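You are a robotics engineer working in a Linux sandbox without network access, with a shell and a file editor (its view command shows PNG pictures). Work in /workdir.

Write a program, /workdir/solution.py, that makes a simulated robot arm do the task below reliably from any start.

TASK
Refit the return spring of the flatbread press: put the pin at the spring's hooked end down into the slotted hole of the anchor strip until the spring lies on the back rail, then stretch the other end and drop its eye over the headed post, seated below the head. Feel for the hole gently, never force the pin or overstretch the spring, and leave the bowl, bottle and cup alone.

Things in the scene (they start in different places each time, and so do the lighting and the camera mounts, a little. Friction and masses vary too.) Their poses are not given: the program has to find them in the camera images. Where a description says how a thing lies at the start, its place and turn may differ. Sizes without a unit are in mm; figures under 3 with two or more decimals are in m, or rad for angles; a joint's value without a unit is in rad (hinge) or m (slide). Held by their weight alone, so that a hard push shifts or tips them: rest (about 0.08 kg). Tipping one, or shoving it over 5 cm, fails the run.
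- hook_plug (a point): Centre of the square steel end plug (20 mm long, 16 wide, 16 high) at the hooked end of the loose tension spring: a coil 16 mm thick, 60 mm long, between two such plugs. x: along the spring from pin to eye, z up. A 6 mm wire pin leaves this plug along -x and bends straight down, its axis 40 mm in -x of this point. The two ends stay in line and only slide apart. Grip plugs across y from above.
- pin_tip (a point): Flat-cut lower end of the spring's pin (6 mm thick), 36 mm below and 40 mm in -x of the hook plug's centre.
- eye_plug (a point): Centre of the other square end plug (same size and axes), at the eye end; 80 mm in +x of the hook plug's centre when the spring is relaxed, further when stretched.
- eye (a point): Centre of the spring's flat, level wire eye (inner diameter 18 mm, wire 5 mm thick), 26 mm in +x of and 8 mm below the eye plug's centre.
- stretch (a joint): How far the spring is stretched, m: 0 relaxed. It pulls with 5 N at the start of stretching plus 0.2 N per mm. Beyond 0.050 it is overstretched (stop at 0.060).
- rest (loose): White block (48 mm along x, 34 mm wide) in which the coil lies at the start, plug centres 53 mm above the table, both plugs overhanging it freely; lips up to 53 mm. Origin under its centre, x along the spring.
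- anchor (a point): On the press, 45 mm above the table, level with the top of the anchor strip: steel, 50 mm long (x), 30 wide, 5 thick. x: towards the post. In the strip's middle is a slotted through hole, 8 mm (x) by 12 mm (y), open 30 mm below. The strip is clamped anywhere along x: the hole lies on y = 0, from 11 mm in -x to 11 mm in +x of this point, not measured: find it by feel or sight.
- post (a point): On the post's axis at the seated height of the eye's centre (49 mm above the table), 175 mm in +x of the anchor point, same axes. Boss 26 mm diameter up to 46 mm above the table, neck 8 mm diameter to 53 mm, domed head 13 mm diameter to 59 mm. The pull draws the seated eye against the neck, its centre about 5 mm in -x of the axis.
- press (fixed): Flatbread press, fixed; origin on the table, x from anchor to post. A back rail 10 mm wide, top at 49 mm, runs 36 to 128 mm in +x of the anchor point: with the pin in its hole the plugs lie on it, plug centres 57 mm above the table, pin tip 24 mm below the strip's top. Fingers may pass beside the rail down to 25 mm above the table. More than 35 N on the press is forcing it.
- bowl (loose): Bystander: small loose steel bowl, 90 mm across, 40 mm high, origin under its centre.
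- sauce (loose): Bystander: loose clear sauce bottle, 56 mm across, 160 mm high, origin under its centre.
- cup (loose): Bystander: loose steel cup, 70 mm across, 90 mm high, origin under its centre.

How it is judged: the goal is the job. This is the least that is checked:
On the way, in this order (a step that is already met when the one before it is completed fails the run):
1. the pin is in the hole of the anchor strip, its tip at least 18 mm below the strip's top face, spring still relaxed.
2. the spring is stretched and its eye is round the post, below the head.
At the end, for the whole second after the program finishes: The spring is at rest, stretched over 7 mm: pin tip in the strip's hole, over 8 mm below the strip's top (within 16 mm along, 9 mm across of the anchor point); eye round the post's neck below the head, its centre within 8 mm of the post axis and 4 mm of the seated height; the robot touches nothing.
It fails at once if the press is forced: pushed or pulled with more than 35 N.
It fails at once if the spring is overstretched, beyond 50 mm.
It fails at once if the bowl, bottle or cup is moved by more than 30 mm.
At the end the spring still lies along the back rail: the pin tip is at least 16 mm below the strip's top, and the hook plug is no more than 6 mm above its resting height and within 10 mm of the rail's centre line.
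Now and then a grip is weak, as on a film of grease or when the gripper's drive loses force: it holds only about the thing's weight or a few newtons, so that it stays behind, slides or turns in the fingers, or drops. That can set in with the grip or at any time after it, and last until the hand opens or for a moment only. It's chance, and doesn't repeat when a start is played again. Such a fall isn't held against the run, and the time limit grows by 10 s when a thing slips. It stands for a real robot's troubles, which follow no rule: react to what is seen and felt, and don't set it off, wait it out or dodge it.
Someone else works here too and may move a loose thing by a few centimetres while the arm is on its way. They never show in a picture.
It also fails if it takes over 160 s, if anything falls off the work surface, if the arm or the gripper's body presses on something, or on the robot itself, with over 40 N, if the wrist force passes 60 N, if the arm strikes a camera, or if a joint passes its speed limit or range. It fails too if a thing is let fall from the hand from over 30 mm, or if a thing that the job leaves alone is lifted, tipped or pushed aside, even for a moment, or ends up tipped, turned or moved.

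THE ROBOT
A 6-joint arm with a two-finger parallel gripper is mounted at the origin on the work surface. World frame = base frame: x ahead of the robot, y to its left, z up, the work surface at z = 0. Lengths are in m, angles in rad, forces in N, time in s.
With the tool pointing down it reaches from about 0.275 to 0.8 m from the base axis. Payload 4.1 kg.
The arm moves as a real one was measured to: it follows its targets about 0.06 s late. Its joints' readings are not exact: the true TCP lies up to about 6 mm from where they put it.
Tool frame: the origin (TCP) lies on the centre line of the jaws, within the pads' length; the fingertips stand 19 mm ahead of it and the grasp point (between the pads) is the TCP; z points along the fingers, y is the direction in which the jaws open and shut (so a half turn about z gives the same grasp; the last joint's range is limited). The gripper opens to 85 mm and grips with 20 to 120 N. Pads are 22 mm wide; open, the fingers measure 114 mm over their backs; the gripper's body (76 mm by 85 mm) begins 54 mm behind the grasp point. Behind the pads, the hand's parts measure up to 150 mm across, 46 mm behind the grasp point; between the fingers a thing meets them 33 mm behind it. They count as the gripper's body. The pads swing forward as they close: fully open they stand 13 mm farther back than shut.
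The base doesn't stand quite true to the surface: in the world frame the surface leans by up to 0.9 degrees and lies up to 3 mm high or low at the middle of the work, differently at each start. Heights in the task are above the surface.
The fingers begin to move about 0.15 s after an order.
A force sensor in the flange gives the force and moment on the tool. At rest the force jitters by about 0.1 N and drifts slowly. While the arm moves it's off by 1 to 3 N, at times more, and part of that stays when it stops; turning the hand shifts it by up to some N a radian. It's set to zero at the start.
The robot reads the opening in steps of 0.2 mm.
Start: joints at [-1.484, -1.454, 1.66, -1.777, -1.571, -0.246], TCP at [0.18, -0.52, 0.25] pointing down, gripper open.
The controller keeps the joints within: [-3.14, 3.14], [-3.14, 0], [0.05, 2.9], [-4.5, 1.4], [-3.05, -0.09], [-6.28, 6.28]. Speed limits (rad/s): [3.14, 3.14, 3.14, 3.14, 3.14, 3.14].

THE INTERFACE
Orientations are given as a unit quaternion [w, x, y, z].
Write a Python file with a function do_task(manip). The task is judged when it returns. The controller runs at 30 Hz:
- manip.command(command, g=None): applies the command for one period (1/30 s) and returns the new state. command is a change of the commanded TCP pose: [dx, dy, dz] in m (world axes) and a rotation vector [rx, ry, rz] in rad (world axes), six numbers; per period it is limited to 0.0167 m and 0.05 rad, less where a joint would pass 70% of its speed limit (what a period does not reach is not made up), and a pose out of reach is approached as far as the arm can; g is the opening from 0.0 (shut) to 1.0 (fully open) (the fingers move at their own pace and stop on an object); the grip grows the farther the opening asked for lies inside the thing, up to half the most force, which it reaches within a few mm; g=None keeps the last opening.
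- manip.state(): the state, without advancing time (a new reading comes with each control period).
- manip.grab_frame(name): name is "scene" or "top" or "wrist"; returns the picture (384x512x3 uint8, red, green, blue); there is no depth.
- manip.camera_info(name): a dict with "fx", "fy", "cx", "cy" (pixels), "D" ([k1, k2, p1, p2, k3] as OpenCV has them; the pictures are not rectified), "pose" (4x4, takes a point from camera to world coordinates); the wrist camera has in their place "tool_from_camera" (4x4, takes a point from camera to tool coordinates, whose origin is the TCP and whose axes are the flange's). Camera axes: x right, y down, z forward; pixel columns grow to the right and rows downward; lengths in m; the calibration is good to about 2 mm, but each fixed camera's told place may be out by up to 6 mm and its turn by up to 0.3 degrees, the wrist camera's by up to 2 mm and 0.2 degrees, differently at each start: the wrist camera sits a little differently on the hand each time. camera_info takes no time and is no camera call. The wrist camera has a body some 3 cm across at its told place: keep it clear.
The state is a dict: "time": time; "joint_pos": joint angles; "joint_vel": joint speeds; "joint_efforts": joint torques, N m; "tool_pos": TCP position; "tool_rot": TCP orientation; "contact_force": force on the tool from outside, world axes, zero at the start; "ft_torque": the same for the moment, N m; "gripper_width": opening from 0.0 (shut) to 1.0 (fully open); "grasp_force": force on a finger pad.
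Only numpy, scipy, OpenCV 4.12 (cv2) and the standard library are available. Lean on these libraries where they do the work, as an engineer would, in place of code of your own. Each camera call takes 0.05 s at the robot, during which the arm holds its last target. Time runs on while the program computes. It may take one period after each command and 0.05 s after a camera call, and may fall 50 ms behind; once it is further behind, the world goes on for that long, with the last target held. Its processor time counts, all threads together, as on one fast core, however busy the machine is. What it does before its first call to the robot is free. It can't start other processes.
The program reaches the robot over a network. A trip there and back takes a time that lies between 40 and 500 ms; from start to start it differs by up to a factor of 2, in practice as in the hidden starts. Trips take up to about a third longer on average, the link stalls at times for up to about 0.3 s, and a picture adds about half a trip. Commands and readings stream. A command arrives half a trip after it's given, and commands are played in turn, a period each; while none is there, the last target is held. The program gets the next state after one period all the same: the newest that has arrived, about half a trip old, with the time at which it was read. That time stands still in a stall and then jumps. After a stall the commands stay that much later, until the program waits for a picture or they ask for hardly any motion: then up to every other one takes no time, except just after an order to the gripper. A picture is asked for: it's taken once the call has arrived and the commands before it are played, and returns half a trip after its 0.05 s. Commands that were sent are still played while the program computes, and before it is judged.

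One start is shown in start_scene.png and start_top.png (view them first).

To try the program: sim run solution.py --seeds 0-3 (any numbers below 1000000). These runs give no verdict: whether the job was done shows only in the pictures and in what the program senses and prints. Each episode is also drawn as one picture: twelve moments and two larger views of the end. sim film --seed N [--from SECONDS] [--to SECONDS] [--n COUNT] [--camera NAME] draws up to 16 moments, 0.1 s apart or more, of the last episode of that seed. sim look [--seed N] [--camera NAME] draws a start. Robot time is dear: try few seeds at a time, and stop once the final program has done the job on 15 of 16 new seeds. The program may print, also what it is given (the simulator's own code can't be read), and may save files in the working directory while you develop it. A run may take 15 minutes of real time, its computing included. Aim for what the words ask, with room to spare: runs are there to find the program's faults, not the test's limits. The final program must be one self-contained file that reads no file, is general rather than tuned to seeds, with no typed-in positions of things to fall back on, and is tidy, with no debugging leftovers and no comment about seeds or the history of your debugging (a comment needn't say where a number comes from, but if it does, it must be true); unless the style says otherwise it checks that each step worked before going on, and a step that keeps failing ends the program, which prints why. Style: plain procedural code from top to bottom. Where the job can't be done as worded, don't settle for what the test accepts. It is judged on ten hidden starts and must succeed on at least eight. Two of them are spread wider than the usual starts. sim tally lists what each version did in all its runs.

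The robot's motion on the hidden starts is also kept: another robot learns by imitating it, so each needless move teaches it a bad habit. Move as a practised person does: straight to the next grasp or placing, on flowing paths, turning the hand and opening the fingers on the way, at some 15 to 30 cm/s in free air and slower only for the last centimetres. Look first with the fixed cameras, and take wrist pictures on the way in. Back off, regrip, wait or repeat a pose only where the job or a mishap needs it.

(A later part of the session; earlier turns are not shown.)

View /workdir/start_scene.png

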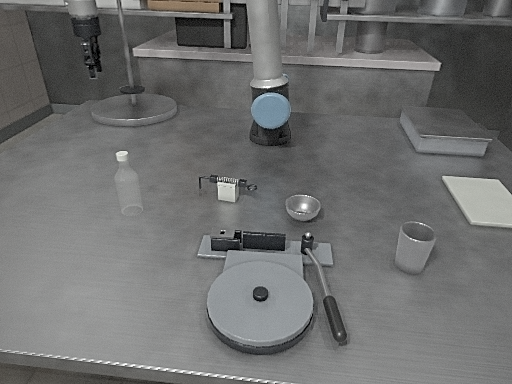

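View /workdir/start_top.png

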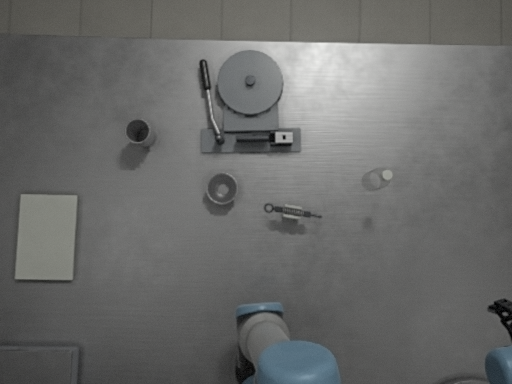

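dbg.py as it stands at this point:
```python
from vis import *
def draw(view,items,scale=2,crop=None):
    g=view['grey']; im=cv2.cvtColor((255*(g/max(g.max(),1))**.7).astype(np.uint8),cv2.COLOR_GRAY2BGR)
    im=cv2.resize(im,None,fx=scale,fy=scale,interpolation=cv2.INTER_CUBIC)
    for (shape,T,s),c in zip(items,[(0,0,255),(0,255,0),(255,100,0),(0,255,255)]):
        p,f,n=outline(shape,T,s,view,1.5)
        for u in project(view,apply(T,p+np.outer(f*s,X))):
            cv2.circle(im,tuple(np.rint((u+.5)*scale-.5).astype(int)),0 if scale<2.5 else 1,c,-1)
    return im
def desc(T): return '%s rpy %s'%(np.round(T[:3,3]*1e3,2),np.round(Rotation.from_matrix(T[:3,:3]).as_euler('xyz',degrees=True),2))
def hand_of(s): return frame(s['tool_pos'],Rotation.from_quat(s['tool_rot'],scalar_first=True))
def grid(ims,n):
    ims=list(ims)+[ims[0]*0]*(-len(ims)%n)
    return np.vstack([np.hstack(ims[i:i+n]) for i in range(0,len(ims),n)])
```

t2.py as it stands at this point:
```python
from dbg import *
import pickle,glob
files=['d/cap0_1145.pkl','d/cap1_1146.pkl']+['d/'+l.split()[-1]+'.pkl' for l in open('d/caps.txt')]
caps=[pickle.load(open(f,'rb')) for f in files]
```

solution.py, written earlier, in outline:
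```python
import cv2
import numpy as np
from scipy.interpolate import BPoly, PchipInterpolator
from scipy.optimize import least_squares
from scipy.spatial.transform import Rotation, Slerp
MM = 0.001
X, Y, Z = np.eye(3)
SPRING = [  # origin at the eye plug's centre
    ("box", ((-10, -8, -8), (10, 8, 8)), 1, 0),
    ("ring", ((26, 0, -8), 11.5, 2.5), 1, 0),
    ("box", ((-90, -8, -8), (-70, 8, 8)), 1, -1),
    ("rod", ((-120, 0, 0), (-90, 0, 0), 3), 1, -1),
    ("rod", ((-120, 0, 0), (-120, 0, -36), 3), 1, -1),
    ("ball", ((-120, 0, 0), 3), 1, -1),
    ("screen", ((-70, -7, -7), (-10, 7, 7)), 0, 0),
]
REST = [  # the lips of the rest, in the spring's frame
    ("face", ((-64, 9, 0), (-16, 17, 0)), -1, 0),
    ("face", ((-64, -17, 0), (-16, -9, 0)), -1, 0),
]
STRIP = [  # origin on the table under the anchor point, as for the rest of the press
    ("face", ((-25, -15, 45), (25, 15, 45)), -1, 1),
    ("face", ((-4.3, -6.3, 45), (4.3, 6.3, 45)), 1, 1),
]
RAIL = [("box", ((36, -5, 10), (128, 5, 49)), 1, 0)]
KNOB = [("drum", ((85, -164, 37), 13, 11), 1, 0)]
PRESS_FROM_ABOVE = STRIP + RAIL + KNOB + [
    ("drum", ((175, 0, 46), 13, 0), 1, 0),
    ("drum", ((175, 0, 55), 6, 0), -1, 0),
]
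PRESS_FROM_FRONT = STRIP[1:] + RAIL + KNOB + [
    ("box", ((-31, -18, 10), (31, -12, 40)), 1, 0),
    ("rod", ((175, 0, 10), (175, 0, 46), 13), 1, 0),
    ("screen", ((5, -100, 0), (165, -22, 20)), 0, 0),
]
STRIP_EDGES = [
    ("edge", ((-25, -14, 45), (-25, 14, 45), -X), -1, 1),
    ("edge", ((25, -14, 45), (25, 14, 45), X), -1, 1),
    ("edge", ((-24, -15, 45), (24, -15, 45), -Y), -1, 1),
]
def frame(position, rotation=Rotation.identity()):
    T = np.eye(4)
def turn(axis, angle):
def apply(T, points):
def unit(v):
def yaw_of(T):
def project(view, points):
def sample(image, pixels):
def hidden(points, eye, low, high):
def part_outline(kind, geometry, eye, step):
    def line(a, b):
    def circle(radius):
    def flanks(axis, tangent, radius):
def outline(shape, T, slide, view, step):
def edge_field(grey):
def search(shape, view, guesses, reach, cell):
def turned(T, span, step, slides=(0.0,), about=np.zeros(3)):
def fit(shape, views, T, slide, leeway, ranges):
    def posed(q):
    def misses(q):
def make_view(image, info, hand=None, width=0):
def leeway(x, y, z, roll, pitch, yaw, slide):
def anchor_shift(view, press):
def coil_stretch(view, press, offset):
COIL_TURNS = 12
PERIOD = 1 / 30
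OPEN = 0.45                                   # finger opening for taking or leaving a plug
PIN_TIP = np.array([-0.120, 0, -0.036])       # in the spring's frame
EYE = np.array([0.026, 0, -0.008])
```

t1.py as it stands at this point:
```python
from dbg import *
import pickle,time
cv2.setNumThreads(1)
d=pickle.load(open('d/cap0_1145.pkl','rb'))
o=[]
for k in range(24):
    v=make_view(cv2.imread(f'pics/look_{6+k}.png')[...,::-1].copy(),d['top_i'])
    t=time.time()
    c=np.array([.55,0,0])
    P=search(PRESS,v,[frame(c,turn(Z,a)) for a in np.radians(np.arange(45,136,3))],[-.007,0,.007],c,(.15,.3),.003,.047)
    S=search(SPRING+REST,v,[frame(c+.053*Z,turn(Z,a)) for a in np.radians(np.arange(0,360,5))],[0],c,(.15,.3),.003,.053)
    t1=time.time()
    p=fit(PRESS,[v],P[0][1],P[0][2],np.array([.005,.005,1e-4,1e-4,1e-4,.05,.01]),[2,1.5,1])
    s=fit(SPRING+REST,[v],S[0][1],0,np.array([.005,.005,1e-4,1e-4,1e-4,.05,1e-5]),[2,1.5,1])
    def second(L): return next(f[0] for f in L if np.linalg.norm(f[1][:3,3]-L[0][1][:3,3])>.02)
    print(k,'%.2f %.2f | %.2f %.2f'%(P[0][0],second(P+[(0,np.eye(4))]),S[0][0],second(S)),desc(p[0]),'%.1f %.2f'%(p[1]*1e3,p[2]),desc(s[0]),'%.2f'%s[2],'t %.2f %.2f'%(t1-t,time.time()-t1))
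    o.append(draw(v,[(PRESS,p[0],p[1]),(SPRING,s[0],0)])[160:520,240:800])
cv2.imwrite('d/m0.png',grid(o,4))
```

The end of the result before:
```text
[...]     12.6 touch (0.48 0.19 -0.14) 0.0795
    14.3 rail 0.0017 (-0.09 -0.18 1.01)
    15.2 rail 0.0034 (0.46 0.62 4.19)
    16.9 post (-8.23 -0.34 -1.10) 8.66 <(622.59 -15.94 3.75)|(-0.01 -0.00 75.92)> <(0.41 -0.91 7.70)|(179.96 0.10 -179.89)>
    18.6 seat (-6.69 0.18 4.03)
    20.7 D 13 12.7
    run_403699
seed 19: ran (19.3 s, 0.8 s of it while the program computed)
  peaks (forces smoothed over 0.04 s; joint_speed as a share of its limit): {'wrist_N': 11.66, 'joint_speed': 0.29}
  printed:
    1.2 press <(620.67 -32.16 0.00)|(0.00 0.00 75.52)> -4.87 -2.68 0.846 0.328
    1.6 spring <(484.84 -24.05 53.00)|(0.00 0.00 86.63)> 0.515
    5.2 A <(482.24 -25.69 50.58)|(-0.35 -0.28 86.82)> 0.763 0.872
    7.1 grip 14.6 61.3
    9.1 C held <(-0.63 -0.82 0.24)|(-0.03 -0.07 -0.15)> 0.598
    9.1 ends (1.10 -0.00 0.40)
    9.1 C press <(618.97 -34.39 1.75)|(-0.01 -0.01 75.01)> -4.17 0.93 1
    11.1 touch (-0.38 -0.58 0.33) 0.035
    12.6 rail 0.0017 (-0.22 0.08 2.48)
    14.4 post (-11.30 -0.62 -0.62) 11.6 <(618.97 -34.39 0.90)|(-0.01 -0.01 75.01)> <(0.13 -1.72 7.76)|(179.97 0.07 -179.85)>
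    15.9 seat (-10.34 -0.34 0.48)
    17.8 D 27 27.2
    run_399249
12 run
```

```bash
cd /workdir; cat > t10.py <<'E'
from solution import *
from dbg import desc,grid,draw
import pickle,sys
np.set_printoptions(suppress=True,linewidth=200,precision=1)
runs='394362 414923 396723 392176 384453 422721 408861 414385 377597 388172 403699 399249'.split()
rows=[];o=[]
for n in runs:
    pics,log,notes=pickle.load(open(f'd/run_{n}.pkl','rb')); N={a[0]:a[1:] for _,a in notes}
    vs=[make_view(p[0],p[2],read_pose(p[1]),p[1]['gripper_width']) for p in pics[2:]]
    press,off=N['C press'][0],N['C press'][1]/1e3
    true=N['post'][2][2,3] if n!='388172' else press[2,3]+.0023
    hand=read_pose(pics[3][1]); held=N['post'][3]
    r=[]
    for gam in (1,2.2):
        v=dict(vs[1],grey=(255*(vs[1]['grey']/255)**gam).astype(np.float32)*(1 if gam==1 else 3)); v['screens']=v['screens']+[(np.linalg.inv(hand@held),(-125,-9,-9),(10,9,9))]
        f=fit(STRIP_EDGES,[v],press,off,leeway(3,3,4,.2,.2,2,0),[3,1.5]); r.append((f[0][2,3]-true)*1e3)
    c=fit(SPRING,[vs[1]],hand@held,0,leeway(3,3,4,.2,1,.3,0),[3,1.5]); d=np.linalg.inv(hand@held)@c[0]
    r+=[apply(d,-.08*X)[2]*1e3,d[2,3]*1e3,(N['A'][0][2,3]-.053-true)*1e3]
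    g=lambda x,y: sample(vs[1]['grey'],project(vs[1],apply(press,np.array([[[off+x*MM,y*MM,.045]]]))))[0,0]
    print(n,np.array(r),g(15,0),g(28,0),g(-28,0)); rows.append(r)
    o.append(draw(vs[1],[(STRIP_EDGES,press,off),(SPRING,hand@held,0)],2)[:400,80:500])
print(np.mean(rows,0),np.std(rows,0)); print(np.corrcoef(np.array(rows).T).round(2))
cv2.imwrite('d/m0.png',grid(o,4))
E
python t10.py
```

View /workdir/d/m0.png

```text
394362 [ 2.4  1.5  0.   0.3 -0. ] 113.41211 25.859375 64.625
414923 [3.8 3.3 1.9 1.2 1.8] 119.33203 50.50586 37.06836
396723 [ 2.   1.1 -0.7 -0.   1.5] 81.0625 32.549805 30.16211
392176 [-0.1 -0.9 -0.3 -0.  -3.3] 145.0625 29.648438 112.7832
384453 [ 4.   3.5  0.7  0.7 -1.2] 163.53516 58.32617 119.89844
422721 [1.5 1.  0.9 0.7 1. ] 104.9375 37.927734 59.316406
408861 [ 2.8  2.2  0.9  0.5 -1.1] 196.875 128.23828 64.15234
414385 [-0.3 -0.9 -0.7  0.1  0.8] 192.23047 93.08594 83.32617
377597 [2.4 1.6 0.1 0.3 0.5] 206.62695 70.734375 95.74219
388172 [-2.2 -2.7 -1.7 -0.6 -4.4] 61.578125 9.75 50.496094
403699 [ 2.   1.2 -0.3  0.3 -2.4] 125.47461 59.958008 1.625
399249 [ 0.9  0.4 -0.3  0.4 -3.3] 178.0 54.914062 128.48633
[ 1.6  0.9  0.   0.3 -0.8] [1.7 1.7 0.9 0.4 2. ]
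[[1.  1.  0.8 0.8 0.6]
 [1.  1.  0.8 0.9 0.5]
 [0.8 0.8 1.  1.  0.5]
 [0.8 0.9 1.  1.  0.5]
 [0.6 0.5 0.5 0.5 1. ]]
```

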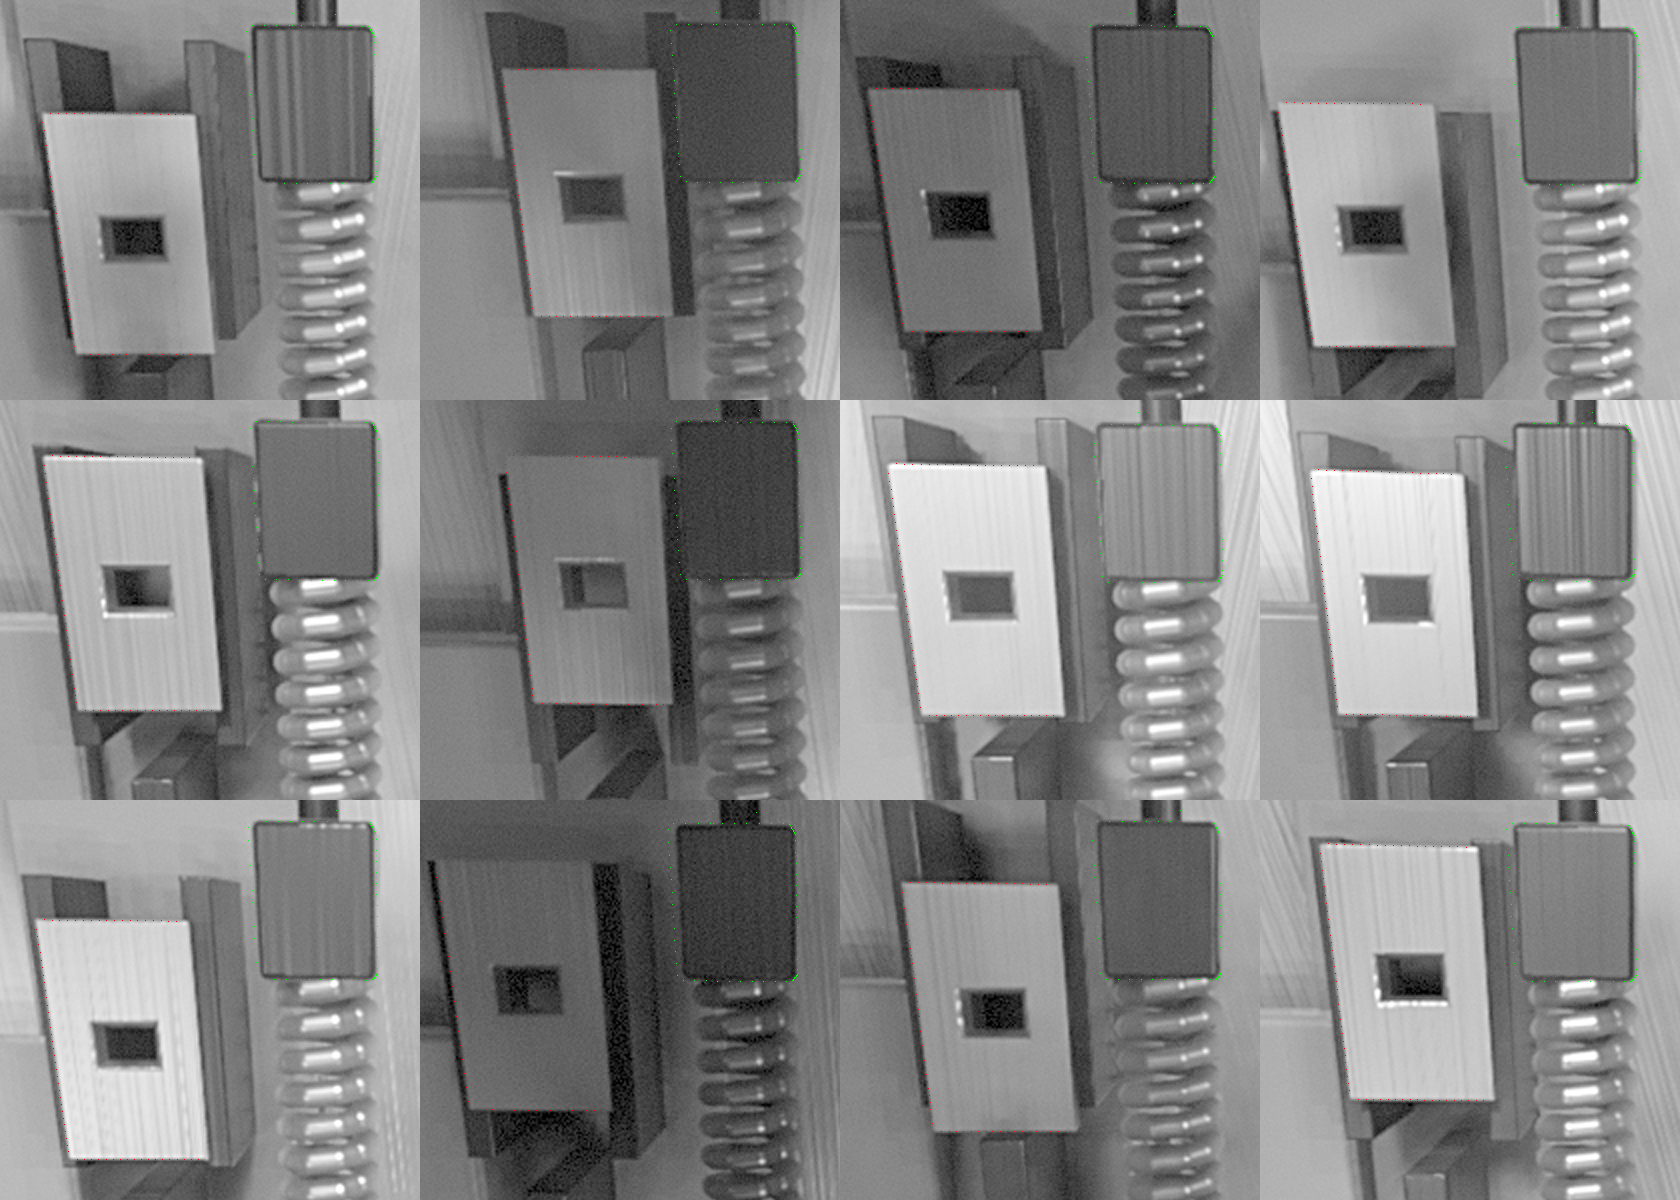

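```bash
cd /workdir; cat > t11.py <<'E'
from solution import *
import pickle,sys
np.set_printoptions(suppress=True,linewidth=200,precision=2)
runs='382630 396439 415417 392156 396385 364382 394362 414923 396723 392176 384453 422721 408861 414385 377597 388172 403699 399249'.split()
T0={'382630':1.4,'396439':.6,'415417':.9,'392156':-.6,'396385':1.,'364382':-1.3,'388172':-2.3}
rows=[]
pit=lambda T:np.degrees(np.arcsin(-T[2,0]))
for n in runs:
    pics,log,notes=pickle.load(open(f'd/run_{n}.pkl','rb')); N={a[0]:a[1:] for _,a in notes}
    vs=[make_view(p[0],p[2],read_pose(p[1]),p[1]['gripper_width']) for p in pics[2:]]
    err=T0.get(n,(N['C press'][0][2,3]-N['post'][2][2,3])*1e3)
    A=frame(N['A'][0][:3,3],turn(Z,yaw_of(N['A'][0])))
    a=fit(SPRING,[vs[0]],A,0,leeway(4,4,5,.3,3,2,0),[3,1.5,1.5])[0]
    b=fit(SPRING+REST,[vs[0]],A,0,leeway(4,4,5,.3,3,2,0),[3,1.5,1.5])[0]
    hand=read_pose(pics[3][1]); held=N['post'][3]
    c=fit(SPRING,[vs[1]],hand@held,0,leeway(3,3,4,.2,3,.3,0),[3,1.5])[0]
    hz=lambda T,R:(apply(T,-.085*X)[2]-apply(R,-.085*X)[2])*1e3
    r=[err,pit(a),pit(b),pit(c),hz(a,A),hz(b,A),hz(c,hand@held)]; rows.append(r); print(n,np.array(r))
R=np.array(rows); print(R.mean(0),R.std(0)); print(np.corrcoef(R.T)[:4].round(2))
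for k in (4,5,6): print(k,(R[:,0]-R[:,k]).mean(),(R[:,0]-R[:,k]).std())
E
python t11.py
```

```text
382630 [ 1.4  -1.   -1.13 -0.42 -2.34 -2.34 -0.24]
396439 [ 0.6  -0.99 -0.64 -0.37 -2.15 -1.31 -0.54]
415417 [ 0.9  -1.05 -0.58 -0.79 -2.39 -0.8  -0.91]
392156 [-0.6  -1.88 -1.47 -0.83 -3.96 -2.88 -0.92]
396385 [ 1.   -1.5  -1.3  -0.84 -3.07 -2.56 -1.13]
364382 [-1.3  -0.95 -0.81 -0.69 -1.82 -1.39 -1.45]
394362 [ 2.38 -0.52 -0.52 -0.35 -0.57 -0.29 -0.07]
414923 [ 3.71 -0.54 -0.39  0.64 -1.23 -0.82  2.15]
396723 [ 2.02  0.17 -0.05 -0.67  0.37  0.16 -0.92]
392176 [-0.22 -0.37 -0.28 -0.25 -0.69 -0.27 -0.45]
384453 [ 3.91 -0.82 -0.52 -0.11 -1.62 -0.66  0.67]
422721 [ 1.52 -1.32 -1.1   0.11 -2.8  -2.2   0.89]
408861 [ 2.66 -0.12  0.04  0.34 -0.19  0.67  0.94]
414385 [-0.23 -1.24 -1.2  -0.79 -2.28 -2.1  -1.03]
377597 [ 2.35 -0.51 -0.37 -0.32 -0.31  0.26 -0.04]
388172 [-2.3  -0.51 -0.68 -1.01 -0.83 -1.31 -2.08]
403699 [ 1.95 -0.98 -0.82 -0.6  -1.82 -1.29 -0.46]
399249 [ 0.84 -1.36 -1.15 -0.71 -2.81 -2.13 -0.62]
[ 1.15 -0.86 -0.72 -0.43 -1.69 -1.18 -0.34] [1.6  0.5  0.42 0.43 1.12 1.01 0.97]
[[1.   0.31 0.42 0.7  0.29 0.44 0.82]
 [0.31 1.   0.94 0.37 0.98 0.9  0.22]
 [0.42 0.94 1.   0.48 0.91 0.97 0.34]
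 [0.7  0.37 0.48 1.   0.32 0.42 0.96]]
4 2.839589809972055 1.6646660405580838
5 2.32614502923967 1.4747254434329524
6 1.4895607190518065 0.9811983729968534
```

```bash
cd /workdir; for s in $(seq 100 139); do sim look --seed $s --camera top; done | sed 's/picture: //' > d/looks.txt
cat > t12.py <<'E'
from solution import *
from t2 import caps
from dbg import draw,grid
ims=[f'pics/look_{6+k}.png' for k in range(24)]+[l.strip() for l in open('d/looks.txt')]
o=[];R=[]
for k,f in enumerate(ims):
    top=make_view(cv2.imread(f)[...,::-1].copy(),caps[0]['top_i'])
    middle = frame([0.55, 0, 0], turn(Z, np.pi / 2))
    sc,strip,_=search(STRIP, top, turned(middle, 60, 6), (0.25, 0.4), 0.003)[0]
    strip = fit(STRIP, [top], strip, 0, leeway(5, 5, 0, 0, 0, 3, 0), [2, 1])[0]
    poly=project(top,apply(strip,np.array([[-70,15,40],[250,15,40],[250,-270,40],[-70,-270,40]])*MM))
    mask=cv2.GaussianBlur(cv2.fillPoly(np.zeros_like(top['grey']),[poly.astype(np.int32)],1),(0,0),2)
    t2=dict(top,grey=top['grey']*(1-mask)+mask*cv2.blur(top['grey'],(25,25)))
    r=[sc]
    def second(L): return next((f[0] for f in L if np.linalg.norm(f[1][:3,3]-L[0][1][:3,3])>.03),0)
    for sh in (SPRING+REST,SPRING):
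        S=search(sh,t2,turned(frame(.053*Z)@middle,100,4),(.25,.4),.0025); r+=[S[0][0],second(S)]
        if sh is not SPRING: best=S[0][1]
    R.append(r+[np.linalg.norm(best[:3,3]-S[0][1][:3,3]),np.degrees(yaw_of(best)),np.degrees(yaw_of(strip)),best[0,3],best[1,3]])
    if k>=24: o.append(draw(top,[(STRIP,strip,0),(SPRING,best,0)],1)[40:290,110:430])
R=np.array(R); np.set_printoptions(suppress=True,precision=2,linewidth=200)
print(R.min(0),R.max(0),R.mean(0),sep='\n'); print(np.sort(R[:,1]-R[:,2])[:8],np.sort(R[:,3]-R[:,4])[:8])
cv2.imwrite('d/m0.png',grid(o,7))
E
python t12.py
```

View /workdir/d/m0.png

```text
[ 0.77  0.46  0.16  0.47  0.22  0.   54.   73.18  0.41 -0.24]
[  0.92   0.69   0.31   0.66   0.38   0.   126.   107.77   0.6    0.29]
[ 0.86  0.6   0.22  0.56  0.28  0.   88.31 88.76  0.5   0.  ]
[0.22 0.25 0.31 0.32 0.32 0.33 0.33 0.33] [0.18 0.19 0.2  0.2  0.2  0.2  0.21 0.21]
```

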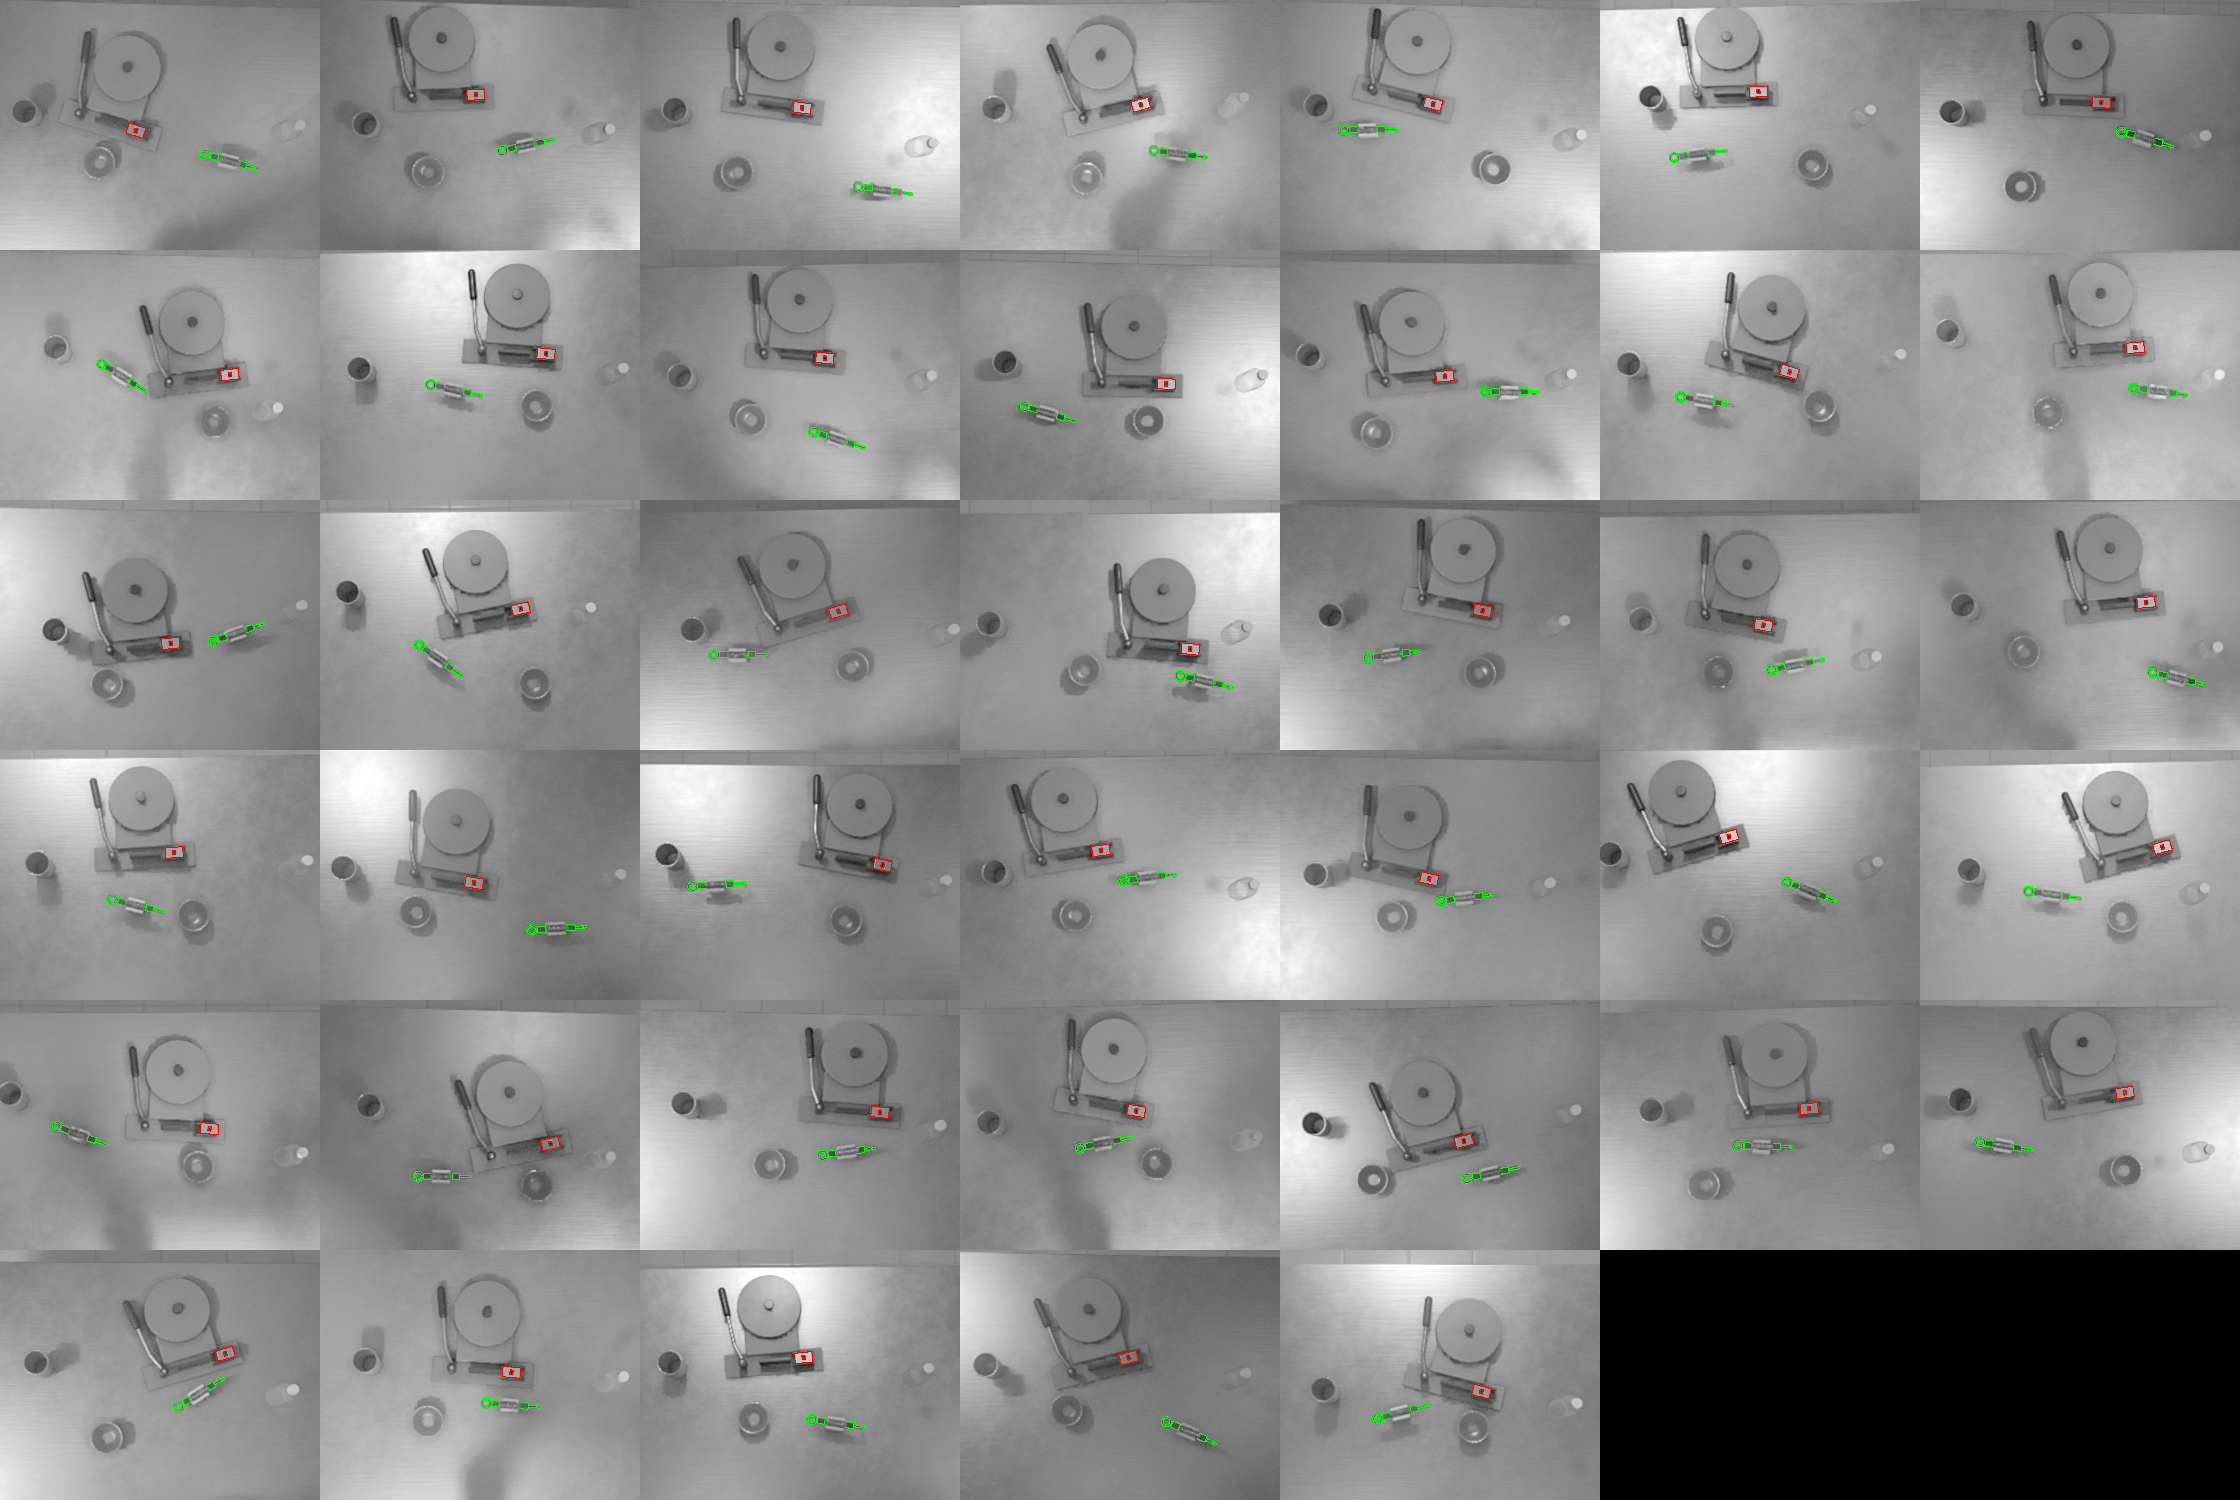

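```bash
cd /workdir; cat > t13.py <<'E'
from solution import *
from t2 import caps
ims=[f'pics/look_{6+k}.png' for k in range(24)]+[l.strip() for l in open('d/looks.txt')]
R=[]
for k,f in enumerate(ims):
    top=make_view(cv2.imread(f)[...,::-1].copy(),caps[0]['top_i'])
    middle = frame([0.55, 0, 0], turn(Z, np.pi / 2))
    sc,strip,_=search(STRIP, top, turned(middle, 60, 6), (0.25, 0.4), 0.003)[0]
    strip = fit(STRIP, [top], strip, 0, leeway(5, 5, 0, 0, 0, 3, 0), [2, 1])[0]
    sp=search(SPRING+REST,top,turned(frame(.053*Z)@middle,50,4),(.25,.4),.0025)[0][1]
    g=top['grey']; r=cv2.GaussianBlur(g,(0,0),2)-cv2.GaussianBlur(g,(0,0),5)
    b=search([("drum",((0,0,160),13,0),-1,0)]*2,top,[(frame([.55,-.38,0]),0)],(.15,.12),.002)[0]
    B=b[1][:2,3]; goal=strip@frame([.064,.042,.099])
    t=np.linspace(0,1,60); cl=[]
    for u in t:
        w=4*u**3*(1-u)+u**4; y=yaw_of(sp)+(yaw_of(goal)-yaw_of(sp))*ease(u,.25,1); p=sp[:2,3]*(1-w)+goal[:2,3]*w
        cl.append(min(np.linalg.norm(p-s*np.array([np.cos(y),np.sin(y)])-B) for s in (.123,.08,.04,0))-.028)
    A=apply(sp,np.array([-.03,0,.078])); c=BPoly(np.array([[.18,-.52,.25],A+.12*Z,A])[:,None],[0,1])(t)
    d=np.linalg.norm(c[:,:2]-B,axis=1); zmin=c[d<.11,2].min() if (d<.11).any() else 1
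    R.append([b[0],*B,cl[0],min(cl),cl[-1],d.min(),zmin])
R=np.array(R); np.set_printoptions(suppress=True,precision=3,linewidth=200)
print(R.min(0),R.max(0),sep='\n'); print(R[np.argsort(R[:,4])[:8]])
E
python t13.py
```

```text
[ 0.295  0.478 -0.418 -0.025 -0.025  0.028  0.037  0.131]
[ 0.873  0.64  -0.272  0.492  0.303  0.353  0.329  1.   ]
[[ 0.3    0.536 -0.29  -0.025 -0.025  0.084  0.037  0.131]
 [ 0.835  0.512 -0.356  0.064  0.011  0.112  0.112  1.   ]
 [ 0.357  0.556 -0.306  0.153  0.028  0.028  0.177  1.   ]
 [ 0.836  0.54  -0.326  0.031  0.031  0.181  0.1    0.201]
 [ 0.739  0.488 -0.338  0.328  0.036  0.036  0.215  1.   ]
 [ 0.776  0.568 -0.362  0.037  0.037  0.117  0.129  1.   ]
 [ 0.801  0.57  -0.342  0.037  0.037  0.228  0.131  1.   ]
 [ 0.754  0.618 -0.368  0.045  0.045  0.262  0.157  1.   ]]
```

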